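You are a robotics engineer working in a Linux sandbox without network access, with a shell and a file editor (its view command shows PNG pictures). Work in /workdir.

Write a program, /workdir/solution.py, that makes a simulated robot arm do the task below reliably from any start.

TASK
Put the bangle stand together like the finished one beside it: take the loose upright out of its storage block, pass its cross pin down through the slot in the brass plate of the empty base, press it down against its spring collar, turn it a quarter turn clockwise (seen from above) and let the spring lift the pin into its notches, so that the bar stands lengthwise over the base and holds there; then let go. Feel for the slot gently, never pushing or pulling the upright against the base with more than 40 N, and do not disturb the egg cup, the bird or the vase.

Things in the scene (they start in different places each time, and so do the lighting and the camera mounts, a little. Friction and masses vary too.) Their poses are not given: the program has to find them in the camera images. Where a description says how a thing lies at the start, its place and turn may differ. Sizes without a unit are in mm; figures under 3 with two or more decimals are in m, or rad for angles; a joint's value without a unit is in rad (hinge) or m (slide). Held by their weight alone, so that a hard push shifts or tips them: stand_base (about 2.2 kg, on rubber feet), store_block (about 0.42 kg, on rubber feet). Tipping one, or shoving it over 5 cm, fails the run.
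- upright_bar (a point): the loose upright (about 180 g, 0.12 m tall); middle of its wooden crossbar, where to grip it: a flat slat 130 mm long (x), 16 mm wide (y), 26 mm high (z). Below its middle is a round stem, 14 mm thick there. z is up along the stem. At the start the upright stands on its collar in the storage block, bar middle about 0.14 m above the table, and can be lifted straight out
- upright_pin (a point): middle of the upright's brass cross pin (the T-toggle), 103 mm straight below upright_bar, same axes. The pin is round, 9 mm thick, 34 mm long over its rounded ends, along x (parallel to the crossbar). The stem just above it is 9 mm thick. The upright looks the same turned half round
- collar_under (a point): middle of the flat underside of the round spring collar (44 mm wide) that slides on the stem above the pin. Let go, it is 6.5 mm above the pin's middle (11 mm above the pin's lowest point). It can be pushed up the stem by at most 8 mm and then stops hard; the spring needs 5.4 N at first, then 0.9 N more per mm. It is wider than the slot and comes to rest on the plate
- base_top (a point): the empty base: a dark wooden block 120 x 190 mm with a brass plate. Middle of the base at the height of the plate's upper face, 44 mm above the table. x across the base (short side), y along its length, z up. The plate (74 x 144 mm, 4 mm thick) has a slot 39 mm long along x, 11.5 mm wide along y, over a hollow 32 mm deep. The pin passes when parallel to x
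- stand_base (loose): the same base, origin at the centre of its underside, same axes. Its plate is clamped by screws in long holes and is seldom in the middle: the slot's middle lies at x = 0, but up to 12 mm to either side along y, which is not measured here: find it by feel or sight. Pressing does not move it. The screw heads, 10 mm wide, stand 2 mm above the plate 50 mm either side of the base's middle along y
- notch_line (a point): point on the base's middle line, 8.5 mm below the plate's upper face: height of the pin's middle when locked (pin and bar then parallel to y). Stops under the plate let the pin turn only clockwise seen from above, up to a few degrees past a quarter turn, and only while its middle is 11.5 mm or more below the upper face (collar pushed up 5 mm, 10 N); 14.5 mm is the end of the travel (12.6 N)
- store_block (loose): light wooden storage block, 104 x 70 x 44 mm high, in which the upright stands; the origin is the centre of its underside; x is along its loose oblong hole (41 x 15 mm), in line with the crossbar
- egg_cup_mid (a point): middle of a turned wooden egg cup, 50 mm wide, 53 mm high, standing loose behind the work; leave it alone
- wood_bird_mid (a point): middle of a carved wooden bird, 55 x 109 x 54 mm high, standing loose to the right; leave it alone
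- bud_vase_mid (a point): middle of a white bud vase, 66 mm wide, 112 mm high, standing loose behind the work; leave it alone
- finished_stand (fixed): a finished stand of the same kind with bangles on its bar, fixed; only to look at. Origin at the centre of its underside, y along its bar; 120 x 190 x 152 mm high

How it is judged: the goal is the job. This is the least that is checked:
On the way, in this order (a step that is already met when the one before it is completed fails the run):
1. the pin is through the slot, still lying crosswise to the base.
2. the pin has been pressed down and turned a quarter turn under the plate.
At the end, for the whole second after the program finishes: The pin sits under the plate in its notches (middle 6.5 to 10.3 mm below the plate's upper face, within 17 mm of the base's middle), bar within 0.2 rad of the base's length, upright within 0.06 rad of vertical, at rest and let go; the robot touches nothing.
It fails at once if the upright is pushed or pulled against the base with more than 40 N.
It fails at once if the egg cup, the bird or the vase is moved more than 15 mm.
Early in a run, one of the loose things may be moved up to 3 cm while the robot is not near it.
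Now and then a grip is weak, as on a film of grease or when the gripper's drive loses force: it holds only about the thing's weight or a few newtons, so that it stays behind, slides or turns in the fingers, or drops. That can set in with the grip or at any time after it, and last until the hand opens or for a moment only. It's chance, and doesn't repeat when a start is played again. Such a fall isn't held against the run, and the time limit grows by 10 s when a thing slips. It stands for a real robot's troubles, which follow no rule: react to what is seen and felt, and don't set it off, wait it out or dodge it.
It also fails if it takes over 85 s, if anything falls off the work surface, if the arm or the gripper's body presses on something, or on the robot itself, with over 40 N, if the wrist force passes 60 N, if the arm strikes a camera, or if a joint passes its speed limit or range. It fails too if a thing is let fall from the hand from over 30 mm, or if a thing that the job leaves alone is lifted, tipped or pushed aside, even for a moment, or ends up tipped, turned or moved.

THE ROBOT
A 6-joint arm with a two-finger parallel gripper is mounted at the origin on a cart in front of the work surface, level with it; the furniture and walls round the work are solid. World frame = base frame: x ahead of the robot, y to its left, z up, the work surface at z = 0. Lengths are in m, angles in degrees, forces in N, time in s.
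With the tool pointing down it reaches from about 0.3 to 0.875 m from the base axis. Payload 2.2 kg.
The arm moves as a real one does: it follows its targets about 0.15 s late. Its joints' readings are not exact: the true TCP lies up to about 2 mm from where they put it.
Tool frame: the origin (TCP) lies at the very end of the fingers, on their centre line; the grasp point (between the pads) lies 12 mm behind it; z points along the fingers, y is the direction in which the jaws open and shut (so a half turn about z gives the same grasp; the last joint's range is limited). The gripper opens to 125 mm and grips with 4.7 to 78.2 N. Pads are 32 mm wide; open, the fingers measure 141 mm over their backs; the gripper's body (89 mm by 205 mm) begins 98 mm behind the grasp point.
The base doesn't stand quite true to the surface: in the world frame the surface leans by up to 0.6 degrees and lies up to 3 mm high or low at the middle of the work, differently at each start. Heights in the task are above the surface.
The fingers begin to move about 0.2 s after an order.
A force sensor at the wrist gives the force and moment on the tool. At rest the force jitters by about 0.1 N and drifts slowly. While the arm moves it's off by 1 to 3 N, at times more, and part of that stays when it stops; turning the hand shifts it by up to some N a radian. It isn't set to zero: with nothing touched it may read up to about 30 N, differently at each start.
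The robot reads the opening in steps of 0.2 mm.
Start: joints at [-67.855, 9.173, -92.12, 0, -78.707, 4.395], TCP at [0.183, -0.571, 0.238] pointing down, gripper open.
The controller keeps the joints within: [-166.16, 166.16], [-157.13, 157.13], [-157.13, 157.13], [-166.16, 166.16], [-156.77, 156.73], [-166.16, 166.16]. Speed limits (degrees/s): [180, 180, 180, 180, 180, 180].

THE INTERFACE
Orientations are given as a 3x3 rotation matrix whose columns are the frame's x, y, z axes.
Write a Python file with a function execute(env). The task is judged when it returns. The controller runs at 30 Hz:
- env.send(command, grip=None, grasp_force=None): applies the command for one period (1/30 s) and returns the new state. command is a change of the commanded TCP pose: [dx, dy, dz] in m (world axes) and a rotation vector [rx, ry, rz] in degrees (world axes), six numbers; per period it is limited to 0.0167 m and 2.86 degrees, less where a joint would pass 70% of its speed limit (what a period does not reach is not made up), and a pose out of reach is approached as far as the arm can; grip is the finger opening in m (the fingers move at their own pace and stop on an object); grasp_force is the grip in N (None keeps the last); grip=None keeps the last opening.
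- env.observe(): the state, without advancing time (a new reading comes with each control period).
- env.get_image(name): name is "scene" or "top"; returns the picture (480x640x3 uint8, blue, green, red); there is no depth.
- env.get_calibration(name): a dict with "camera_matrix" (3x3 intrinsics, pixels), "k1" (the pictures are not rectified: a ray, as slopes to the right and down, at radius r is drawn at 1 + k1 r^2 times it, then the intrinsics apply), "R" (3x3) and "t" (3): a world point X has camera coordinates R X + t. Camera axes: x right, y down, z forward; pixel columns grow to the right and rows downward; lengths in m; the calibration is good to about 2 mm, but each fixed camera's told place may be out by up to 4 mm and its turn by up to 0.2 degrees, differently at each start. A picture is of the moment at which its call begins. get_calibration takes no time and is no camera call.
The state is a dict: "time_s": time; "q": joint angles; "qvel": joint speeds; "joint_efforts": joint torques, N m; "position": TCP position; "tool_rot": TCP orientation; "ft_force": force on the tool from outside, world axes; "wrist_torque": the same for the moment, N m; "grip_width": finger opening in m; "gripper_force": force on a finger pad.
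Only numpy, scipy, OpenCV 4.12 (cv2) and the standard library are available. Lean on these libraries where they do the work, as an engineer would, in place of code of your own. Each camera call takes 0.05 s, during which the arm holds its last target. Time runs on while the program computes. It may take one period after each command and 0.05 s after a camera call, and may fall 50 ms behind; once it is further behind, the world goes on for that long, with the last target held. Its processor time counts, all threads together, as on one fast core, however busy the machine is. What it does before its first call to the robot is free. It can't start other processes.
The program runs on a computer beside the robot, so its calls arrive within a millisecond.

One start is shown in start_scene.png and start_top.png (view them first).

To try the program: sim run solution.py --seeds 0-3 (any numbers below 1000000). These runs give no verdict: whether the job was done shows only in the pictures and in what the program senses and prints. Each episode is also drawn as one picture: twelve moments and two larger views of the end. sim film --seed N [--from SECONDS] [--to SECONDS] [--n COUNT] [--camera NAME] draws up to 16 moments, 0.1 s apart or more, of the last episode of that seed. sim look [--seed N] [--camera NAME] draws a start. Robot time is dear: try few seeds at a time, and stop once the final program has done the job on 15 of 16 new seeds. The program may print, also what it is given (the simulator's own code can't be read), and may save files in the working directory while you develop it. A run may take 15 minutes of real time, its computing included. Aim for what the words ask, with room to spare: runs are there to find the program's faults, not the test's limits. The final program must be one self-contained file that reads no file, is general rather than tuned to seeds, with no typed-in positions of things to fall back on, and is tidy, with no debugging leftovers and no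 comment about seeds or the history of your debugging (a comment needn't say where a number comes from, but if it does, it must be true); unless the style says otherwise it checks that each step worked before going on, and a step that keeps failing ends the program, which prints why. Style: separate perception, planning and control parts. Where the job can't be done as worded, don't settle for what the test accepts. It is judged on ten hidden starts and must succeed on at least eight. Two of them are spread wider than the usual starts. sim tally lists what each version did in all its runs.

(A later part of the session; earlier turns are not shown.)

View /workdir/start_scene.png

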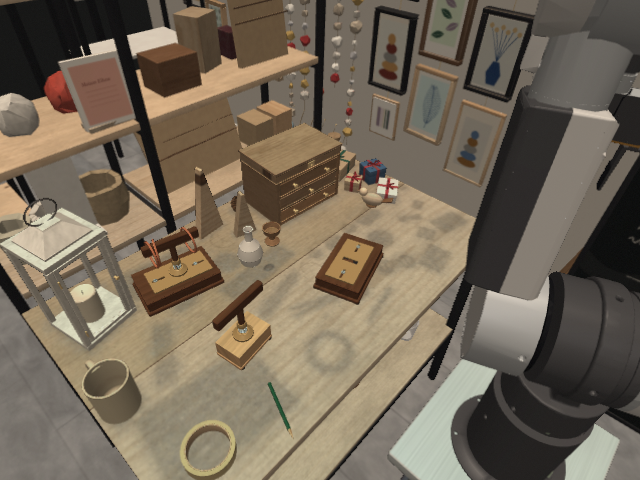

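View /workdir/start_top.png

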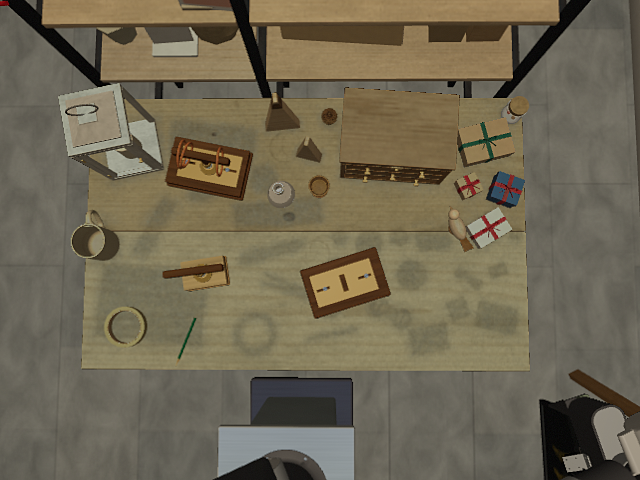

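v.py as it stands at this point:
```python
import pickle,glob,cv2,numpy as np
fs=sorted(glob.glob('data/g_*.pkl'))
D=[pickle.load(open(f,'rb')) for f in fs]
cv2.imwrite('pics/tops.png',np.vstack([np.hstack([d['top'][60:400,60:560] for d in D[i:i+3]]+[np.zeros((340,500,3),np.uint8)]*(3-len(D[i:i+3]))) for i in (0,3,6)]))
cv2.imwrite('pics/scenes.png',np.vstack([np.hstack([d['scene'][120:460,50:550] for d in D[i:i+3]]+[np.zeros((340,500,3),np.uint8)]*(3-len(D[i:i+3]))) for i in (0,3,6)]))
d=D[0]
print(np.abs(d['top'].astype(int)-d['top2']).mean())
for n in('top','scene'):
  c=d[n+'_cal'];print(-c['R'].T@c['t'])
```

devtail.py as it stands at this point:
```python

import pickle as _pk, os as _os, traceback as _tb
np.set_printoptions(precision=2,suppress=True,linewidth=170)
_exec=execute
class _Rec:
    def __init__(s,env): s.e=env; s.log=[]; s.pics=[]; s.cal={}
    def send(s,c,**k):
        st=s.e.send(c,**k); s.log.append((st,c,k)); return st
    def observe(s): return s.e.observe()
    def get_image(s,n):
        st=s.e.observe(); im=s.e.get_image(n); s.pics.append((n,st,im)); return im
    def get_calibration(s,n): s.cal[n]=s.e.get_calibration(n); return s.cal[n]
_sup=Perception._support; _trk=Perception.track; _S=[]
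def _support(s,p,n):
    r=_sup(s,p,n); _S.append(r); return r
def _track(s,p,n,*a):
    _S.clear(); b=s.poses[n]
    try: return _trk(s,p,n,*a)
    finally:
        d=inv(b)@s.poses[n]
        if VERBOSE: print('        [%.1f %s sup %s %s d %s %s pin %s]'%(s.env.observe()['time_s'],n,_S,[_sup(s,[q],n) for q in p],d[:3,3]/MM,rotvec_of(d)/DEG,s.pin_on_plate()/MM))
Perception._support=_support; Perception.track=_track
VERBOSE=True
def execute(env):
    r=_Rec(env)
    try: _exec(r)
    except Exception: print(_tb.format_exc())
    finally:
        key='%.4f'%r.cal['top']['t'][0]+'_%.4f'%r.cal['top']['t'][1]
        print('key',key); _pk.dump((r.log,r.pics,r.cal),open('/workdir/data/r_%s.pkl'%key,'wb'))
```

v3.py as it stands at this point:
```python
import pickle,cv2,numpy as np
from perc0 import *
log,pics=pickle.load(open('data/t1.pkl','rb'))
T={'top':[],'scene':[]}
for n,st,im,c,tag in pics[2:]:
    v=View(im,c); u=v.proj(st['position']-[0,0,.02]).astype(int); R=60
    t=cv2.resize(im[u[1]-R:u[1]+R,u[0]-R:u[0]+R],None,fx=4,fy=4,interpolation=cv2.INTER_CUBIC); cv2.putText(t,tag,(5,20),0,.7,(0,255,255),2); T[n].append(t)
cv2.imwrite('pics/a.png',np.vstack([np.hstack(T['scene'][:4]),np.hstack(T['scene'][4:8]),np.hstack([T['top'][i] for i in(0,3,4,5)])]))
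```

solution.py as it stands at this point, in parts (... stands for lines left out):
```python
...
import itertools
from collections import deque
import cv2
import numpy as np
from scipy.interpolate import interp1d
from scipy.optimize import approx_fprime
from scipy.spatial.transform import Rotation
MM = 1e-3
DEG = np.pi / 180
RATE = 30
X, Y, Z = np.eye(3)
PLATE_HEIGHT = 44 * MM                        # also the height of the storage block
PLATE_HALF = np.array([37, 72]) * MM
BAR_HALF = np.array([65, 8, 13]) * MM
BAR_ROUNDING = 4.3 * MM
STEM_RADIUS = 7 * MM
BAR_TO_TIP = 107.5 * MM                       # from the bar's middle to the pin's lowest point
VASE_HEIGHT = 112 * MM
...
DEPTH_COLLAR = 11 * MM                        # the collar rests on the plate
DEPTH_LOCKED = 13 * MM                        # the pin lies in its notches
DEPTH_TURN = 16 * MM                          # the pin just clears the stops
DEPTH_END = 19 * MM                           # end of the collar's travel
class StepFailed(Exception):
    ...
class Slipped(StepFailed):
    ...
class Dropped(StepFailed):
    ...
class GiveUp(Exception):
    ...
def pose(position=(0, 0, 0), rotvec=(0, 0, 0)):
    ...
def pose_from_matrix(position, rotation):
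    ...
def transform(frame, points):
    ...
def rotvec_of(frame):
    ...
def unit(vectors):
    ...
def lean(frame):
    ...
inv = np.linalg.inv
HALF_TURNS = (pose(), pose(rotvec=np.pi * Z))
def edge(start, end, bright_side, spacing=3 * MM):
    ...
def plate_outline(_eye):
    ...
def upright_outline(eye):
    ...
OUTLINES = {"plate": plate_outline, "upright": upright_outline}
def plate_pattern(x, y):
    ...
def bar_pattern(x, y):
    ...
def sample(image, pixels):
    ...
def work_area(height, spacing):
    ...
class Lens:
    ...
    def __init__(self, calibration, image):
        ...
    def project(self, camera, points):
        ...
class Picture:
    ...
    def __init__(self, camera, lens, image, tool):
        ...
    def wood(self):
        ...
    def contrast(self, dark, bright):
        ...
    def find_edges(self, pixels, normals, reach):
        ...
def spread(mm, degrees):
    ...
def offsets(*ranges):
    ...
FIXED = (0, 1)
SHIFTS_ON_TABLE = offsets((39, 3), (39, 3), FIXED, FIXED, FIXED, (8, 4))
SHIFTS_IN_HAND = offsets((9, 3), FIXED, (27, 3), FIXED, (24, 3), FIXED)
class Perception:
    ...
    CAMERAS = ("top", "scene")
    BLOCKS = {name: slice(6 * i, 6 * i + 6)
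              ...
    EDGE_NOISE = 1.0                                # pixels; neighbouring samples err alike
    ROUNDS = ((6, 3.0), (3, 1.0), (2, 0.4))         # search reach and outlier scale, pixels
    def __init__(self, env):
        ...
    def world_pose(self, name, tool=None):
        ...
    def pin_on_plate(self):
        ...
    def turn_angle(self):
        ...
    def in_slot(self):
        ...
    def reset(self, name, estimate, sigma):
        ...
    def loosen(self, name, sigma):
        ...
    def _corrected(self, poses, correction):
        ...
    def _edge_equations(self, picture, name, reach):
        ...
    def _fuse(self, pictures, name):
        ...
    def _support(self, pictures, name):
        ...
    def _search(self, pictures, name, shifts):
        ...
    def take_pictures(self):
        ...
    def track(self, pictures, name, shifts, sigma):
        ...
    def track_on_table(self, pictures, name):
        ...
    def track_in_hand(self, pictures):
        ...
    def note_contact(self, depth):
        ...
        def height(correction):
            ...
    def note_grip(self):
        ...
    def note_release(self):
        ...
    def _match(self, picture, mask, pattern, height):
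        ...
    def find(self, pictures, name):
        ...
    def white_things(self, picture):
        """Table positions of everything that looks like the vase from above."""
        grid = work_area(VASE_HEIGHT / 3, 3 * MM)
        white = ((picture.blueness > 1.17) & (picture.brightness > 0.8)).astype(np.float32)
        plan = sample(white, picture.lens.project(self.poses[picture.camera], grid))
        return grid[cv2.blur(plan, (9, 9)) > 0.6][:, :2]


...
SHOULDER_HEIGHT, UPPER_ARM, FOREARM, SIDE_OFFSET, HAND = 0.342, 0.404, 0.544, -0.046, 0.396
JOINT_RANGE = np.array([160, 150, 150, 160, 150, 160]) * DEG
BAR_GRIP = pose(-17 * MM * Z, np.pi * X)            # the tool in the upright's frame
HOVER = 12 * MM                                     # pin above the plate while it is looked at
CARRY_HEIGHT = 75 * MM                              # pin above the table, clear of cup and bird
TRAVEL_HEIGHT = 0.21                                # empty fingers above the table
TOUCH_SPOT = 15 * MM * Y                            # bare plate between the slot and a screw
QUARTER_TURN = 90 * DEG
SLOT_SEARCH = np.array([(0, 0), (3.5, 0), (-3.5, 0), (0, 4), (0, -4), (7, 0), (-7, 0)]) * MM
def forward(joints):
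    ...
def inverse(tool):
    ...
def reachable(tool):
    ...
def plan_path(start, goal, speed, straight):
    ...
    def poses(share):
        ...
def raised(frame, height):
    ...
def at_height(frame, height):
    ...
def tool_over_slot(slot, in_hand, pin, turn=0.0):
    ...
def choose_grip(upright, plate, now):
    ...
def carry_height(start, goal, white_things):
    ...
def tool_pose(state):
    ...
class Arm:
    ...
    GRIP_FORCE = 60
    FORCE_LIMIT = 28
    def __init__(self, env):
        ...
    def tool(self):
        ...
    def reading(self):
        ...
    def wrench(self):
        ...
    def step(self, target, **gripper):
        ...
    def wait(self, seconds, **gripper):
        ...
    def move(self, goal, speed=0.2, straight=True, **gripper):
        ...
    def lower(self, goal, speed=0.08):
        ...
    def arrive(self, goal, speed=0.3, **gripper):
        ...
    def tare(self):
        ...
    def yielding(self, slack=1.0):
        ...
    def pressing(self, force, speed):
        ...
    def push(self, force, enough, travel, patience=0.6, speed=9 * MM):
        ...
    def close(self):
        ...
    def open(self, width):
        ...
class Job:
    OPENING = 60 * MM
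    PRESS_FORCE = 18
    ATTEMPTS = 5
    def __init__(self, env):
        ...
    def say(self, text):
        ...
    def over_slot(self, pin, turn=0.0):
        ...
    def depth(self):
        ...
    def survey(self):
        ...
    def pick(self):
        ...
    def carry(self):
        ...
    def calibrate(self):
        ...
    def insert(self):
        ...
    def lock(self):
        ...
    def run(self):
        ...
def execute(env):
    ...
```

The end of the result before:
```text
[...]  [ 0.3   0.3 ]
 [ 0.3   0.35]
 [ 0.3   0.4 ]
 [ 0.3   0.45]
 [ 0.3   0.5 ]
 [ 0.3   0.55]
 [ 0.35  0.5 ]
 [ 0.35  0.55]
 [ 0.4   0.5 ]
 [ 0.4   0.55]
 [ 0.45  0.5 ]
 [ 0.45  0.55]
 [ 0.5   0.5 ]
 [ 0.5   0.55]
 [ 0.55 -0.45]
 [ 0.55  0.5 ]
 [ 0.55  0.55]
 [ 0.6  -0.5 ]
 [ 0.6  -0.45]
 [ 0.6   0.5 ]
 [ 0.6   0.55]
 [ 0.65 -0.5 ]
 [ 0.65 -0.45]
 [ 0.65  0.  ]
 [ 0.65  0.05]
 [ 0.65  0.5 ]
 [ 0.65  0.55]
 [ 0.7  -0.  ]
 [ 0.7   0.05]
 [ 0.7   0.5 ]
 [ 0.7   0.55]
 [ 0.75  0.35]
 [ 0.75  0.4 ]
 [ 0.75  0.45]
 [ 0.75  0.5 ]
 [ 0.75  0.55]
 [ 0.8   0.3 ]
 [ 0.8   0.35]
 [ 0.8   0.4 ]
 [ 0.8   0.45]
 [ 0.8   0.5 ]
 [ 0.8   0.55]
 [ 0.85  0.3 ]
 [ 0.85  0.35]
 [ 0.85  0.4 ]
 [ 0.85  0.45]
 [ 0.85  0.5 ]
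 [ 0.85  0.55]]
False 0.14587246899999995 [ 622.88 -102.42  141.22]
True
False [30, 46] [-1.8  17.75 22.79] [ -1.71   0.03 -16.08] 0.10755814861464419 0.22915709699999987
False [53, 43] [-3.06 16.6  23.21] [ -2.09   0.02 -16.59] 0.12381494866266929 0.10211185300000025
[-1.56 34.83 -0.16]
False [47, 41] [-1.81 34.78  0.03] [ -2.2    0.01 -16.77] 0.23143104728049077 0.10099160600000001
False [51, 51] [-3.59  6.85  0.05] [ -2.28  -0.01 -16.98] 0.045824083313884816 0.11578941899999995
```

```bash
cd /workdir; python3 - <<'E'
s=open('solution.py').read()
s=s.replace('''        return grid[cv2.blur(plan, (9, 9)) > 0.6][:, :2]
''','''        _, labels, stats, _ = cv2.connectedComponentsWithStats(
            (cv2.blur(plan, (7, 7)) > 0.6).astype(np.uint8))
        compact = stats[:, [cv2.CC_STAT_WIDTH, cv2.CC_STAT_HEIGHT]].max(axis=1) * 3 * MM < 0.12
        return grid[compact[labels]][:, :2]
''')
open('solution.py','w').write(s)
E
cat > off2.py <<'E'
import pickle,glob,time,numpy as np
from solution import *
np.set_printoptions(precision=2,suppress=True,linewidth=170)
T=[]
for f in sorted(glob.glob('data/g_*.pkl')):
    d=pickle.load(open(f,'rb'))
    class E:
        def get_calibration(s,n): return d[n+'_cal']
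        def get_image(s,n): return d[n]
        def observe(s): return d['state']
    P=Perception(E()); p=P.take_pictures(); P.find(p,'plate'); P.find(p,'upright'); w=P.white_things(p[0])
    k=(np.abs(w[:,1])<.2); print(P.poses['plate'][:3,3]/MM,P.poses['upright'][:3,3]/MM,P._support(p,'plate'),P._support(p,'upright'),len(w),k.sum(),w[k].min(0),w[k].max(0))
E
python3 off2.py; cat > go.sh <<'E'
cat solution.py devtail.py $2 > dev.py; sim run dev.py --seeds $1
E
bash go.sh 0-2
```

```text
seed 0: ran (27.6 s, 0.6 s of it while the program computed)
  peaks (forces smoothed over 0.04 s; joint_speed as a share of its limit): {'wrist_N': 19.0, 'joint_speed': 0.43}
  printed:
            [4.2 upright sup [86, 83] [10, 76] d [0.04 0.03 0.06] [-0.01  0.    0.01] pin [  87.15 -326.65  -12.14]]
            [9.4 plate sup [131, 219] [98, 121] d [  1.07 -17.37   0.37] [ 0.05 -0.03 -0.01] pin [-1.36 17.07 29.51]]
      9.3 s  the base has moved
            [9.5 upright sup [93, 93] [34, 59] d [-1.26  0.01  0.6 ] [-0.   -0.16 -0.  ] pin [-2.61 16.31 30.14]]
            [10.5 upright sup [90, 90] [39, 51] d [-0.05  0.    0.05] [-0.   -0.05  0.02] pin [ 0.09  0.6  12.23]]
            [11.9 upright sup [56, 58] [39, 17] d [0.67 0.01 0.16] [ 0.   -0.02  0.05] pin [-0.47 -0.09 11.95]]
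            [13.2 upright sup [97, 96] [50, 47] d [-0.04  0.07  0.07] [-0.02 -0.04  0.  ] pin [  0.15 -14.73  12.07]]
     15.1 s  touch at [  0.48 -14.76   0.73]
            [15.2 upright sup [104, 104] [50, 54] d [-0.01  0.03  0.08] [-0.02 -0.03 -0.  ] pin [  0.45 -14.84   0.1 ]]
     15.1 s  after look [  0.45 -14.84   0.1 ]
     18.6 s  try [  0.69   0.17 -11.1 ] [-0.97 -0.83  6.29 -0.37  0.36 -0.01]
     20.0 s  pressed True [  0.96   0.39 -18.8 ] [-3.05 -0.44 19.23 -0.4   1.07 -0.01]
     23.2 s  turned 89.90110763771122 [  1.65   1.09 -18.75] [-0.74 -0.12 18.1   0.    0.55  0.06]
     24.7 s  risen 90.00672573102291 [ -0.6    0.66 -12.43] [ 2.94  0.97  1.23  0.28 -0.82  0.01]
     26.2 s  end 89.94419452514937 [ -1.2    0.73 -11.38] 0.009231761555703018
    key -0.0745_0.5839
seed 1: ran (30.34 s, 0.68 s of it while the program computed)
  peaks (forces smoothed over 0.04 s; joint_speed as a share of its limit): {'wrist_N': 17.99, 'joint_speed': 0.42}
  printed:
            [5.3 upright sup [159, 159] [68, 91] d [-0.03 -0.02 -0.1 ] [-0.04  0.02 -0.  ] pin [  78.89 -517.54  -10.27]]
            [11.5 plate sup [56, 125] [0, 125] d [-24.9    1.47   0.02] [-0.   -0.01  0.12] pin [24.99 -2.19 31.45]]
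     11.4 s  the base has moved
            [11.6 upright sup [86, 86] [0, 86] d [-0.3   0.03 -1.91] [-0.01 -0.24  0.01] pin [25.62 -3.36 29.21]]
            [12.6 upright sup [87, 86] [0, 87] d [-0.09 -0.   -0.11] [ 0.   -0.04  0.03] pin [ 0.17 -0.25 12.12]]
            [14.0 upright sup [27, 53] [3, 50] d [  8.79   0.   -25.57] [  0.04 -27.93  -0.17] pin [ 41.76 -42.1   -0.92]]
     13.9 s  the upright has shifted in the fingers
            [15.6 upright sup [33, 82] [31, 51] d [ 4.17 -0.06 26.49] [ 0.07 27.61  0.29] pin [-44.41  13.15  51.96]]
     15.4 s  the upright has shifted in the fingers
     17.8 s  touch at [-2.66 15.12 -0.78]
            [17.9 upright sup [71, 74] [0, 71] d [-0.99 -0.03  1.76] [-0.02  0.09 -0.08] pin [-3.69 14.39 -0.01]]
     17.8 s  after look [-3.69 14.39 -0.01]
     21.3 s  try [ -0.6    0.01 -11.18] [-0.53  0.74  6.09  0.18  0.27 -0.  ]
     22.7 s  pressed True [ -0.96   0.14 -18.96] [-1.82  2.32 18.99  0.69  0.76  0.01]
     25.9 s  turned 89.92821078675964 [ -2.05   0.81 -18.88] [-1.81  0.89 18.1   0.33  1.12  0.02]
     27.4 s  risen 90.01163020860992 [  1.54   0.   -12.54] [-0.03 -0.36  1.92 -0.05  0.35  0.01]
     28.9 s  end 89.69826807819548 [  4.36  -2.19 -10.61] 0.005108388977702696
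    key -0.0819_0.5538
seed 2: ran (28.12 s, 0.62 s of it while the program computed)
  peaks (forces smoothed over 0.04 s; joint_speed as a share of its limit): {'wrist_N': 17.11, 'joint_speed': 0.43}
  printed:
            [4.7 upright sup [181, 182] [55, 126] d [-0.08 -0.33 -0.07] [ 0.03 -0.03 -0.  ] pin [186.21 231.89  -7.8 ]]
            [9.7 plate sup [3, 125] [0, 125] d [17.31  5.27  0.16] [-0.07 -0.02 -0.12] pin [-17.42  -4.4   33.87]]
      9.6 s  the base has moved
            [9.8 upright sup [30, 34] [0, 30] d [-0.67 -0.06 -0.39] [-0.02 -0.04 -0.01] pin [-15.92  -4.56  33.45]]
            [10.8 upright sup [22, 25] [0, 22] d [ 0.01 -0.01  0.03] [0.01 0.06 0.01] pin [ 0.24 -0.26 12.36]]
            [12.2 upright sup [70, 68] [4, 66] d [-2.03 -0.03 -0.13] [ 0.   -0.1   0.03] pin [ 1.66  1.4  11.87]]
            [13.5 upright sup [116, 115] [14, 102] d [-0.09 -0.07  0.21] [-0.01 -0.08 -0.01] pin [ -0.77 -13.79  11.93]]
     15.8 s  touch at [  0.24 -15.18  -1.01]
            [15.9 upright sup [112, 113] [13, 99] d [0.17 0.03 0.07] [ 0.    0.01 -0.01] pin [  0.07 -14.77  -0.09]]
     15.8 s  after look [  0.07 -14.77  -0.09]
     19.2 s  try [  0.53  -0.4  -11.24] [-0.73  0.32  5.92  0.2   0.21  0.01]
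     20.5 s  pressed False [  0.12  -0.36 -22.17] [-0.22 -0.72  9.47 -0.14  0.08  0.01]
     23.7 s  turned 90.03369354884259 [  0.97  -1.61 -25.93] [-0.44 -0.51 17.97 -0.07  0.21  0.04]
     25.1 s  risen 90.102156929041 [ -1.06   0.67 -19.65] [ 1.88 -1.31  1.37 -0.36 -0.55  0.01]
     26.7 s  end 89.94075784036679 [ -1.2    0.04 -14.3 ] 0.005786427386314435
    key -0.0680_0.5695
seed 0 drawn, picture: /workdir/pics/film_12_0.png
seed 1 drawn, picture: /workdir/pics/film_12_1.png
seed 2 drawn, picture: /workdir/pics/film_12_2.png
3 run
Traceback (most recent call last):
  File "/workdir/off2.py", line 12, in <module>
    k=(np.abs(w[:,1])<.2); print(P.poses['plate'][:3,3]/MM,P.poses['upright'][:3,3]/MM,P._support(p,'plate'),P._support(p,'upright'),len(w),k.sum(),w[k].min(0),w[k].max(0))
                                                                                                                                                    ~~~~~~~~^^^
ValueError: zero-size array to reduction operation minimum which has no identity
```

View /workdir/pics/film_12_1.png

```bash
cd /workdir; cat > v4.py <<'E'
import pickle,cv2,numpy as np,sys
from solution import *
T=[]
for key in sys.argv[1:]:
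    log,pics,cal=pickle.load(open('data/r_%s.pkl'%key,'rb'))
    for n,st,im in pics[4:]:
        if n!='scene': continue
        L=Lens(cal[n],im); u=L.project(L.told_pose,st['position']-[0,0,.03]).astype(int); R=52
        t=cv2.resize(im[u[1]-R:u[1]+R,u[0]-R:u[0]+R],None,fx=3,fy=3,interpolation=cv2.INTER_CUBIC); cv2.putText(t,'%.1f'%st['time_s'],(5,20),0,.7,(0,255,255),2); T.append(t)
T+=[T[0]*0]*(-len(T)%6)
cv2.imwrite('pics/a.png',np.vstack([np.hstack(T[i:i+6]) for i in range(0,len(T),6)]))
E
python3 v4.py -0.0745_0.5839 -0.0819_0.5538 -0.0680_0.5695
python3 - <<'E'
import pickle,glob,numpy as np,cv2
from solution import *
T=[]
for f in sorted(glob.glob('data/g_*.pkl')):
    d=pickle.load(open(f,'rb')); L=Lens(d['top_cal'],d['top']); p=Picture('top',L,d['top'],None)
    T.append(np.dstack([(p.blueness-.9)*500,p.brightness*150,p.brightness*0])[140:330,150:450].clip(0,255)); 
cv2.imwrite('pics/b.png',np.vstack([np.hstack(T[:4]),np.hstack(T[4:])]).astype(np.uint8)[...,0])
E
```

View /workdir/pics/a.png

View /workdir/pics/b.png

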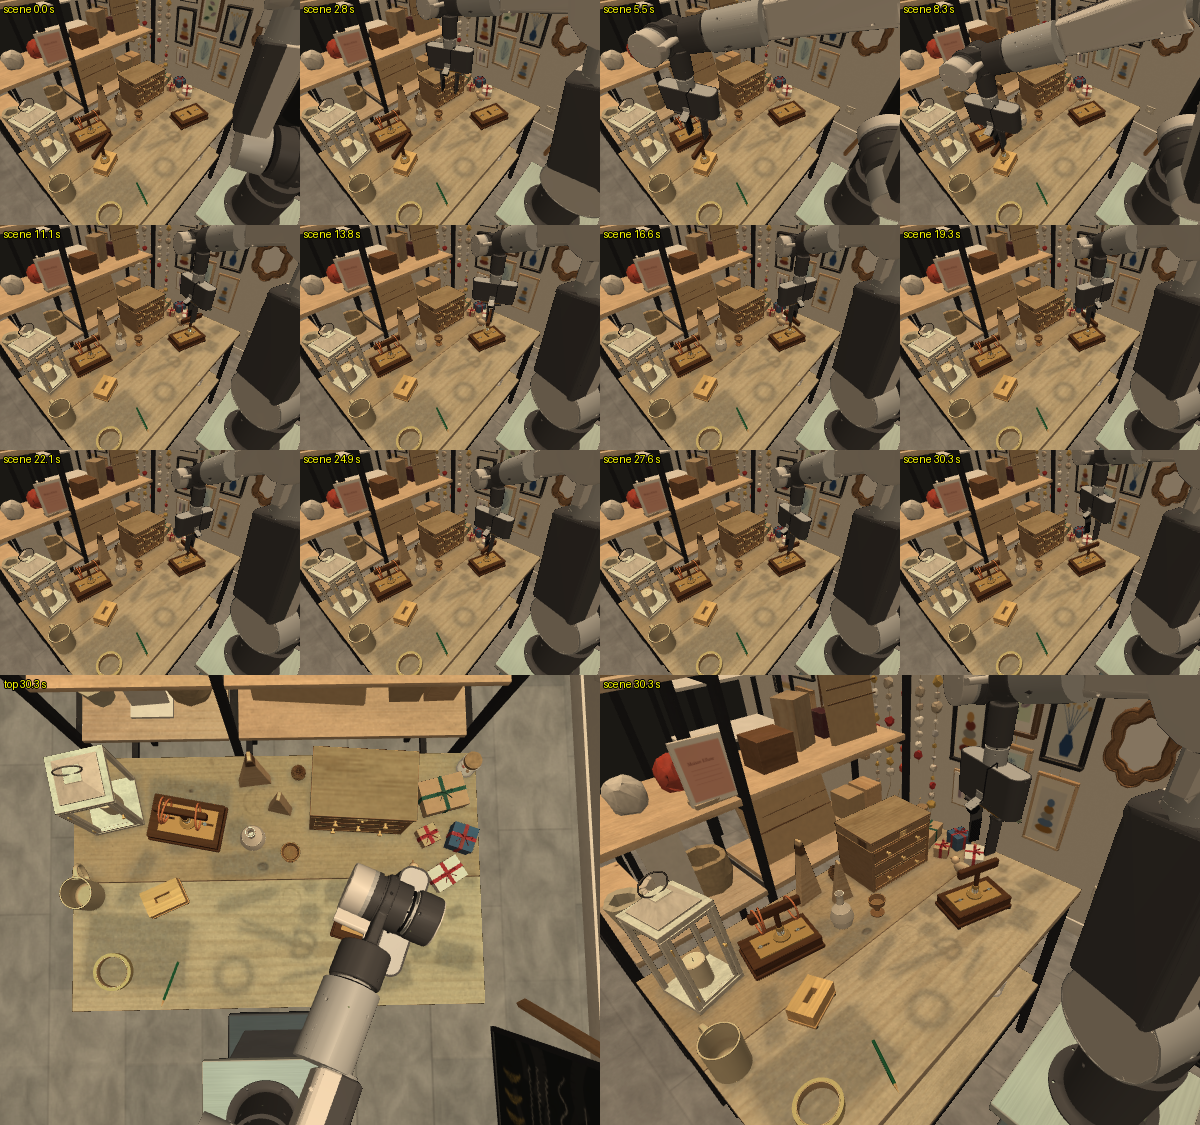

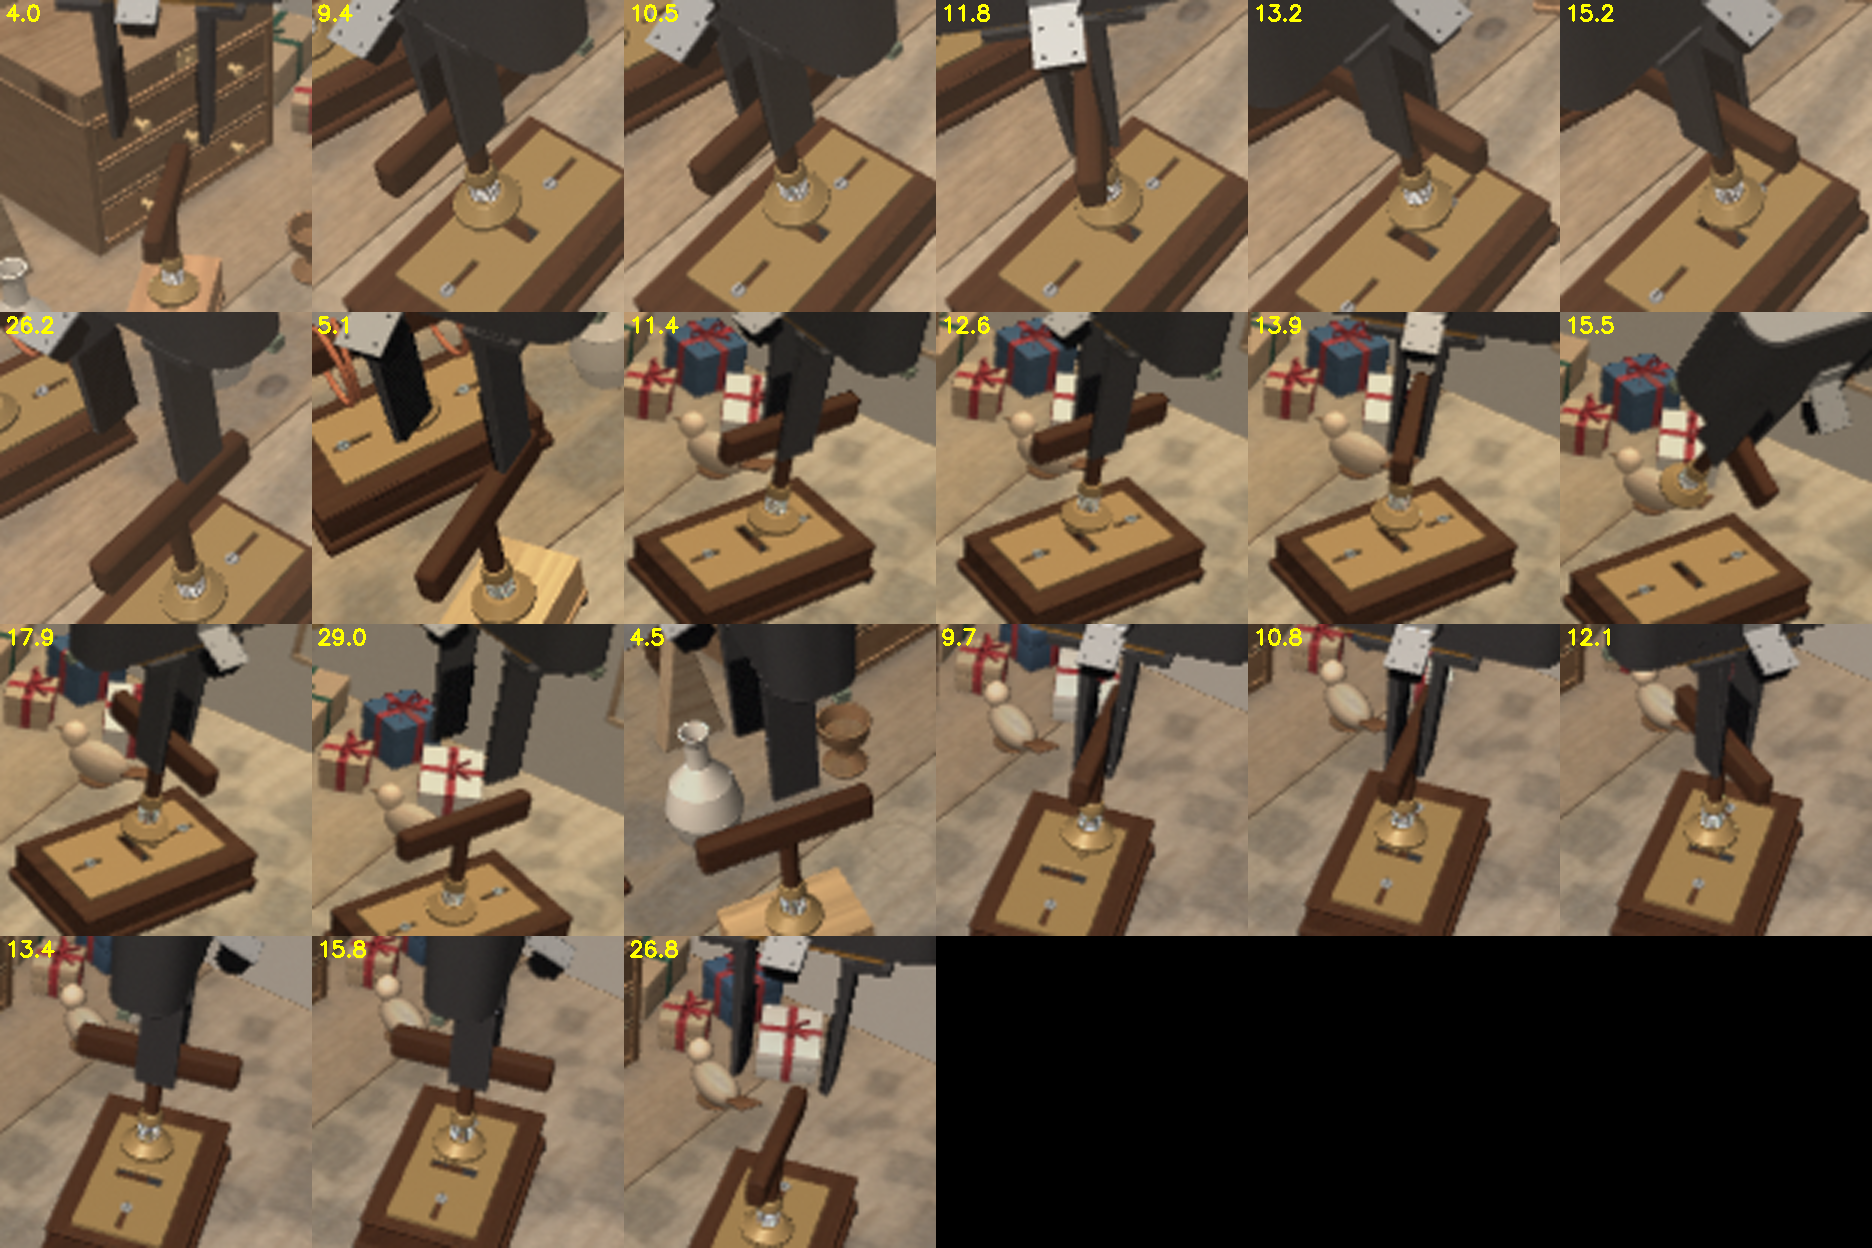

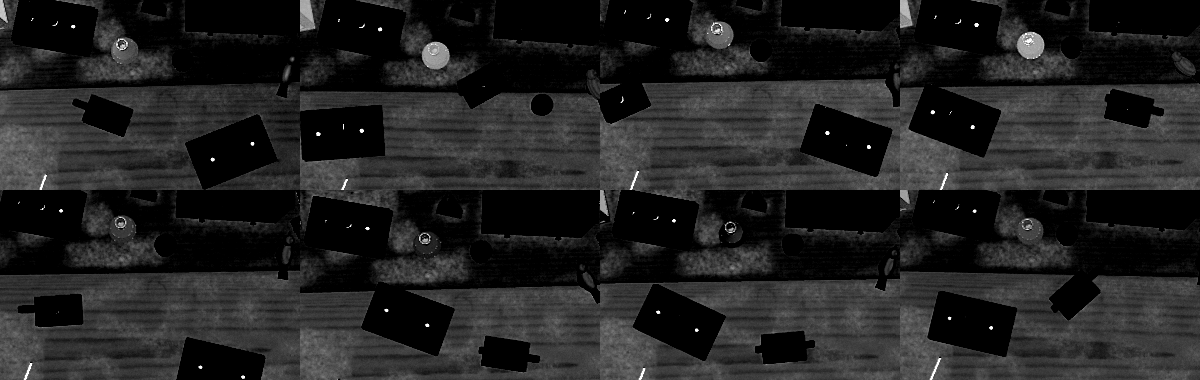

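```bash
cd /workdir; python3 - <<'E'
import pickle,numpy as np
from solution import *
from scipy.optimize import least_squares
log,pics=pickle.load(open('data/t1.pkl','rb'))
S={p[4]:p for p in pics if p[0]=='scene'}
def tri(obs):
    def f(x):
        r=[]
        for tag,q in obs:
            n,st,im,c,_=S[tag]; L=Lens(c,im); u=L.project(L.told_pose,st['position']-[0,0,.02]).astype(int)
            r+=list(L.project(L.told_pose,transform(tool_pose(st),x))-(u-60+(np.array(q)%480+.5)/4-.5))
        return r
    r=least_squares(f,[-.06,0,-.08]); print((r.x*1e3).round(),r.fun.round(1))
tri([('over',(108,612)),('turn',(761,581)),('lift',(1628,92))])
tri([('over',(172,618)),('turn',(807,538)),('lift',(1676,96))])
tri([('over',(122,560)),('turn',(698,520)),('lift',(1636,40))])
# slip signature in seed 2
log,pics,cal=pickle.load(open('data/r_-0.0680_0.5695.pkl','rb'))
np.set_printoptions(precision=2,suppress=True,linewidth=170)
for st,c,k in log[::3]:
    if 17<st['time_s']<25.5: print('%.2f'%st['time_s'],st['position']*1e3,st['ft_force'],st['wrist_torque'][2].round(2),st['grip_width'],round(st['gripper_force'],1))
E
```

```text
[ -61.   -9. -126.] [ 0.4  0.4 -0.2 -0.6 -0.9  0.2]
[ -62.   17. -127.] [ 0.4  0.5 -0.2 -0.3 -0.6 -0.2]
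[ -36.   -9. -139.] [ 0.7 -4.3  2.5  2.4 -1.   1.3]
17.05 [ 453.85 -207.    135.23] [ -1.14  -0.5  -12.54] -0.02 0.01576 48.4
17.15 [ 453.77 -206.96  135.14] [ -1.27  -0.4  -12.64] -0.02 0.01576 48.4
17.25 [ 453.73 -206.96  135.11] [ -1.04  -0.34 -12.63] -0.04 0.01576 48.4
17.35 [ 453.67 -207.09  135.11] [ -1.02  -0.34 -12.55] -0.01 0.01576 48.4
17.45 [ 453.32 -207.    134.82] [ -1.02  -0.47 -12.89] -0.01 0.01576 48.4
17.55 [ 453.03 -206.9   134.36] [ -1.27  -0.32 -12.53] -0.02 0.01576 48.4
17.65 [ 453.48 -207.08  133.52] [ -1.02  -0.83 -12.29] -0.02 0.01576 48.4
17.75 [ 453.42 -207.05  132.41] [ -1.46  -0.62 -13.12] -0.01 0.01576 48.4
17.85 [ 453.49 -207.07  131.44] [ -1.24  -0.4  -12.35] -0.01 0.01576 48.4
17.95 [ 453.53 -207.09  130.51] [ -1.33  -0.54 -12.52] -0.01 0.01576 48.4
18.05 [ 453.54 -207.11  129.63] [ -0.98  -0.59 -12.21] -0.02 0.01576 48.4
18.15 [ 453.66 -206.98  128.83] [ -1.04  -0.38 -12.68] -0.01 0.01576 48.4
18.25 [ 453.65 -206.95  127.99] [ -0.94  -0.25 -12.12] -0.0 0.01576 48.4
18.35 [ 453.67 -206.96  127.16] [ -0.82  -0.57 -12.38] -0.02 0.01576 48.4
18.45 [ 453.68 -206.97  126.37] [ -1.04  -0.11 -12.38] -0.02 0.01576 48.4
18.55 [ 453.66 -206.98  125.54] [ -1.26  -0.02 -12.84] -0.02 0.01576 48.4
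18.65 [ 453.68 -206.97  124.74] [ -1.13  -0.27 -12.34] -0.01 0.01576 48.4
18.75 [ 453.67 -206.98  123.88] [ -1.01  -0.39 -12.48] -0.03 0.01576 48.4
18.85 [ 453.68 -206.97  123.07] [ -0.89  -0.29 -12.58] -0.0 0.01576 48.4
18.95 [ 453.69 -206.98  122.23] [ -1.03  -0.04 -12.59] -0.02 0.01576 48.4
19.05 [ 453.68 -206.97  121.41] [ -1.41  -0.22 -11.91] -0.01 0.01576 48.4
19.15 [ 453.99 -207.28  121.29] [-1.74 -0.35 -8.13] -0.02 0.01576 48.4
19.25 [ 454.27 -207.38  120.93] [-1.93 -0.12 -6.4 ] -0.02 0.01576 48.4
19.35 [ 454.33 -207.38  120.1 ] [-1.62 -0.19 -6.45] -0.02 0.01576 48.4
19.45 [ 454.29 -207.39  119.13] [-1.14 -0.04 -6.59] -0.01 0.01576 48.4
19.55 [ 454.21 -207.41  118.09] [-0.98 -0.36 -6.64] -0.01 0.01576 48.4
19.65 [ 454.09 -207.43  117.05] [-0.8  -0.75 -6.62] -0.03 0.01576 48.4
19.75 [ 454.01 -207.43  116.1 ] [-1.13 -0.83 -6.4 ] -0.01 0.01576 48.4
19.85 [ 453.94 -207.44  115.17] [-1.07 -1.31 -6.56] -0.02 0.01576 48.4
19.95 [ 453.85 -207.44  114.22] [-0.51 -1.03 -6.77] -0.01 0.01576 48.4
20.05 [ 453.86 -207.47  113.39] [-0.83 -1.22 -5.76] -0.02 0.015562999999999999 60.0
20.15 [ 453.86 -207.44  112.58] [-0.8  -1.31 -5.55] -0.01 0.015562999999999999 60.0
20.25 [ 453.89 -207.48  111.79] [-0.88 -1.23 -4.51] -0.02 0.015562999999999999 60.0
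20.35 [ 453.95 -207.48  111.03] [-1.21 -1.51 -3.95] -0.02 0.015562999999999999 60.0
20.45 [ 453.94 -207.47  110.23] [-1.41 -1.2  -3.1 ] -0.0 0.015562999999999999 60.0
20.55 [ 453.95 -207.52  109.49] [-1.51 -1.22 -2.69] -0.01 0.015562999999999999 60.0
20.65 [ 453.99 -207.53  108.88] [-1.63 -0.76 -2.01] 0.02 0.015562999999999999 60.0
20.75 [ 453.99 -207.5   108.41] [-1.58 -0.45 -1.41] 0.01 0.015562999999999999 60.0
20.85 [ 454.04 -207.46  108.  ] [-1.69 -0.78 -1.14] 0.01 0.015562999999999999 60.0
20.95 [ 454.1  -207.45  107.58] [-1.27 -0.78 -0.64] 0.01 0.015562999999999999 60.0
21.05 [ 454.15 -207.44  107.17] [-1.39  0.15  0.25] 0.02 0.015562999999999999 60.0
21.15 [ 454.16 -207.46  106.74] [-1.9  -0.68 -0.02] 0.01 0.015562999999999999 60.0
21.25 [ 454.23 -207.48  106.38] [-1.81  0.08  0.09] 0.02 0.015562999999999999 60.0
21.35 [ 454.3  -207.57  106.24] [-1.72 -0.15  2.84] 0.02 0.015562999999999999 60.0
21.45 [ 454.56 -207.51  106.19] [-2.14 -0.86  4.43] 0.02 0.015562999999999999 60.0
21.55 [ 454.87 -207.46  106.18] [-1.41 -0.81  5.23] 0.03 0.015562999999999999 60.0
21.65 [ 455.15 -207.32  106.16] [-2.2  -1.01  6.67] 0.04 0.015562999999999999 60.0
21.75 [ 455.38 -207.16  106.18] [-1.46 -1.83  6.93] 0.05 0.015562999999999999 60.0
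21.85 [ 455.56 -207.02  106.17] [-0.43 -2.4   6.54] 0.04 0.015562999999999999 60.0
21.95 [ 455.66 -206.83  106.18] [-0.68 -2.41  6.66] 0.05 0.015562999999999999 60.0
22.05 [ 455.76 -206.64  106.18] [-0.24 -2.31  7.34] 0.05 0.015562999999999999 60.0
22.15 [ 455.84 -206.45  106.18] [-0.97 -2.07  7.86] 0.04 0.015562999999999999 60.0
22.25 [ 455.93 -206.25  106.19] [-1.13 -3.1   6.25] 0.04 0.015562999999999999 60.0
22.35 [ 456.03 -206.05  106.2 ] [-0.42 -1.94  6.24] 0.04 0.015562999999999999 60.0
22.45 [ 456.1  -205.87  106.17] [-1.27 -2.62  6.18] 0.04 0.015562999999999999 60.0
22.55 [ 456.16 -205.71  106.19] [-0.46 -2.43  6.01] 0.05 0.015562999999999999 60.0
22.65 [ 456.19 -205.57  106.19] [-1.08 -2.96  6.64] 0.06 0.015562999999999999 60.0
22.75 [ 456.23 -205.42  106.18] [-1.61 -2.86  6.32] 0.07 0.015562999999999999 60.0
22.85 [ 456.3 -205.3  106.2] [-1.26 -2.78  5.72] 0.06 0.015562999999999999 60.0
22.95 [ 456.36 -205.2   106.21] [-1.15 -2.91  5.32] 0.06 0.015562999999999999 60.0
23.05 [ 456.39 -205.09  106.22] [-1.28 -3.12  5.48] 0.05 0.015562999999999999 60.0
23.15 [ 456.36 -205.03  106.21] [-0.97 -3.53  6.5 ] 0.06 0.015562999999999999 60.0
23.25 [ 456.38 -204.96  106.23] [-0.54 -3.36  5.71] 0.08 0.015562999999999999 60.0
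23.35 [ 456.34 -204.91  106.22] [-0.58 -3.25  6.23] 0.07 0.015562999999999999 60.0
23.45 [ 456.37 -204.88  106.24] [-0.79 -3.43  5.85] 0.06 0.015562999999999999 60.0
23.55 [ 456.36 -204.85  106.23] [-0.8  -3.56  5.26] 0.07 0.015562999999999999 60.0
23.65 [ 456.36 -204.85  106.24] [-0.63 -3.29  5.32] 0.07 0.015562999999999999 60.0
23.75 [ 456.33 -204.83  106.21] [-0.63 -3.44  5.48] 0.08 0.015562999999999999 60.0
23.85 [ 456.32 -204.81  106.23] [-0.57 -3.79  4.52] 0.06 0.015562999999999999 60.0
23.95 [ 456.26 -204.8   106.28] [-0.24 -3.8   2.88] 0.05 0.015562999999999999 60.0
24.05 [ 456.19 -204.73  106.33] [ 0.49 -4.18  0.53] 0.05 0.015562999999999999 60.0
24.15 [ 456.11 -204.71  106.8 ] [ 0.73 -4.    0.01] 0.05 0.015562999999999999 60.0
24.25 [ 456.12 -204.69  107.5 ] [ 0.9  -4.2  -0.68] 0.04 0.015562999999999999 60.0
24.35 [ 456.07 -204.66  108.17] [ 0.64 -4.47 -1.06] 0.05 0.015562999999999999 60.0
24.45 [ 456.01 -204.66  108.83] [ 0.93 -4.32 -1.77] 0.04 0.015562999999999999 60.0
24.55 [ 455.86 -204.54  109.48] [ 1.16 -4.16 -2.28] 0.03 0.015562999999999999 60.0
24.65 [ 455.66 -204.41  110.1 ] [ 1.17 -4.18 -3.01] 0.04 0.015562999999999999 60.0
24.75 [ 455.45 -204.32  110.73] [ 0.76 -3.83 -3.66] 0.04 0.015562999999999999 60.0
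24.85 [ 455.25 -204.2   111.33] [ 0.75 -3.58 -4.18] 0.04 0.015562999999999999 60.0
24.95 [ 455.01 -204.09  111.94] [ 1.03 -3.18 -4.68] 0.04 0.015562999999999999 60.0
25.05 [ 454.81 -203.99  112.32] [ 1.22 -4.01 -7.57] 0.03 0.015562999999999999 60.0
25.15 [ 454.1  -203.6   112.51] [  1.88  -4.25 -13.54] 0.05 0.015562999999999999 60.0
25.25 [ 453.75 -203.29  112.68] [  2.73  -5.8  -20.68] 0.04 0.015562999999999999 60.0
25.35 [ 453.58 -203.11  112.79] [  3.    -6.79 -26.32] 0.05 0.015562999999999999 60.1
25.45 [ 453.66 -202.69  116.06] [ -0.38  -2.61 -10.34] 0.03 0.032702 0.0
```

```bash
cd /workdir; cat > gf.py <<'E'
import pickle,sys,numpy as np
for key in sys.argv[1:]:
    log,pics,cal=pickle.load(open('data/r_%s.pkl'%key,'rb')); last=-9; s=key
    for st,c,k in log:
        if abs(st['gripper_force']-last)>1.5: last=st['gripper_force']; s+=' | %.2f F%.1f w%.1f'%(st['time_s'],last,st['grip_width']*1e3)
    print(s)
E
python3 gf.py -0.0745_0.5839 -0.0819_0.5538 -0.0680_0.5695
```

```text
-0.0745_0.5839 | 0.62 F0.0 w125.1 | 6.40 F59.9 w15.8 | 24.90 F0.4 w18.9
-0.0819_0.5538 | 0.60 F0.0 w125.1 | 7.51 F60.0 w15.8 | 27.64 F0.0 w18.9
-0.0680_0.5695 | 0.70 F0.0 w125.1 | 6.88 F59.9 w15.8 | 7.62 F56.2 w15.8 | 7.65 F50.2 w15.8 | 7.72 F48.5 w15.8 | 19.98 F60.0 w15.6 | 25.38 F0.0 w18.7
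```

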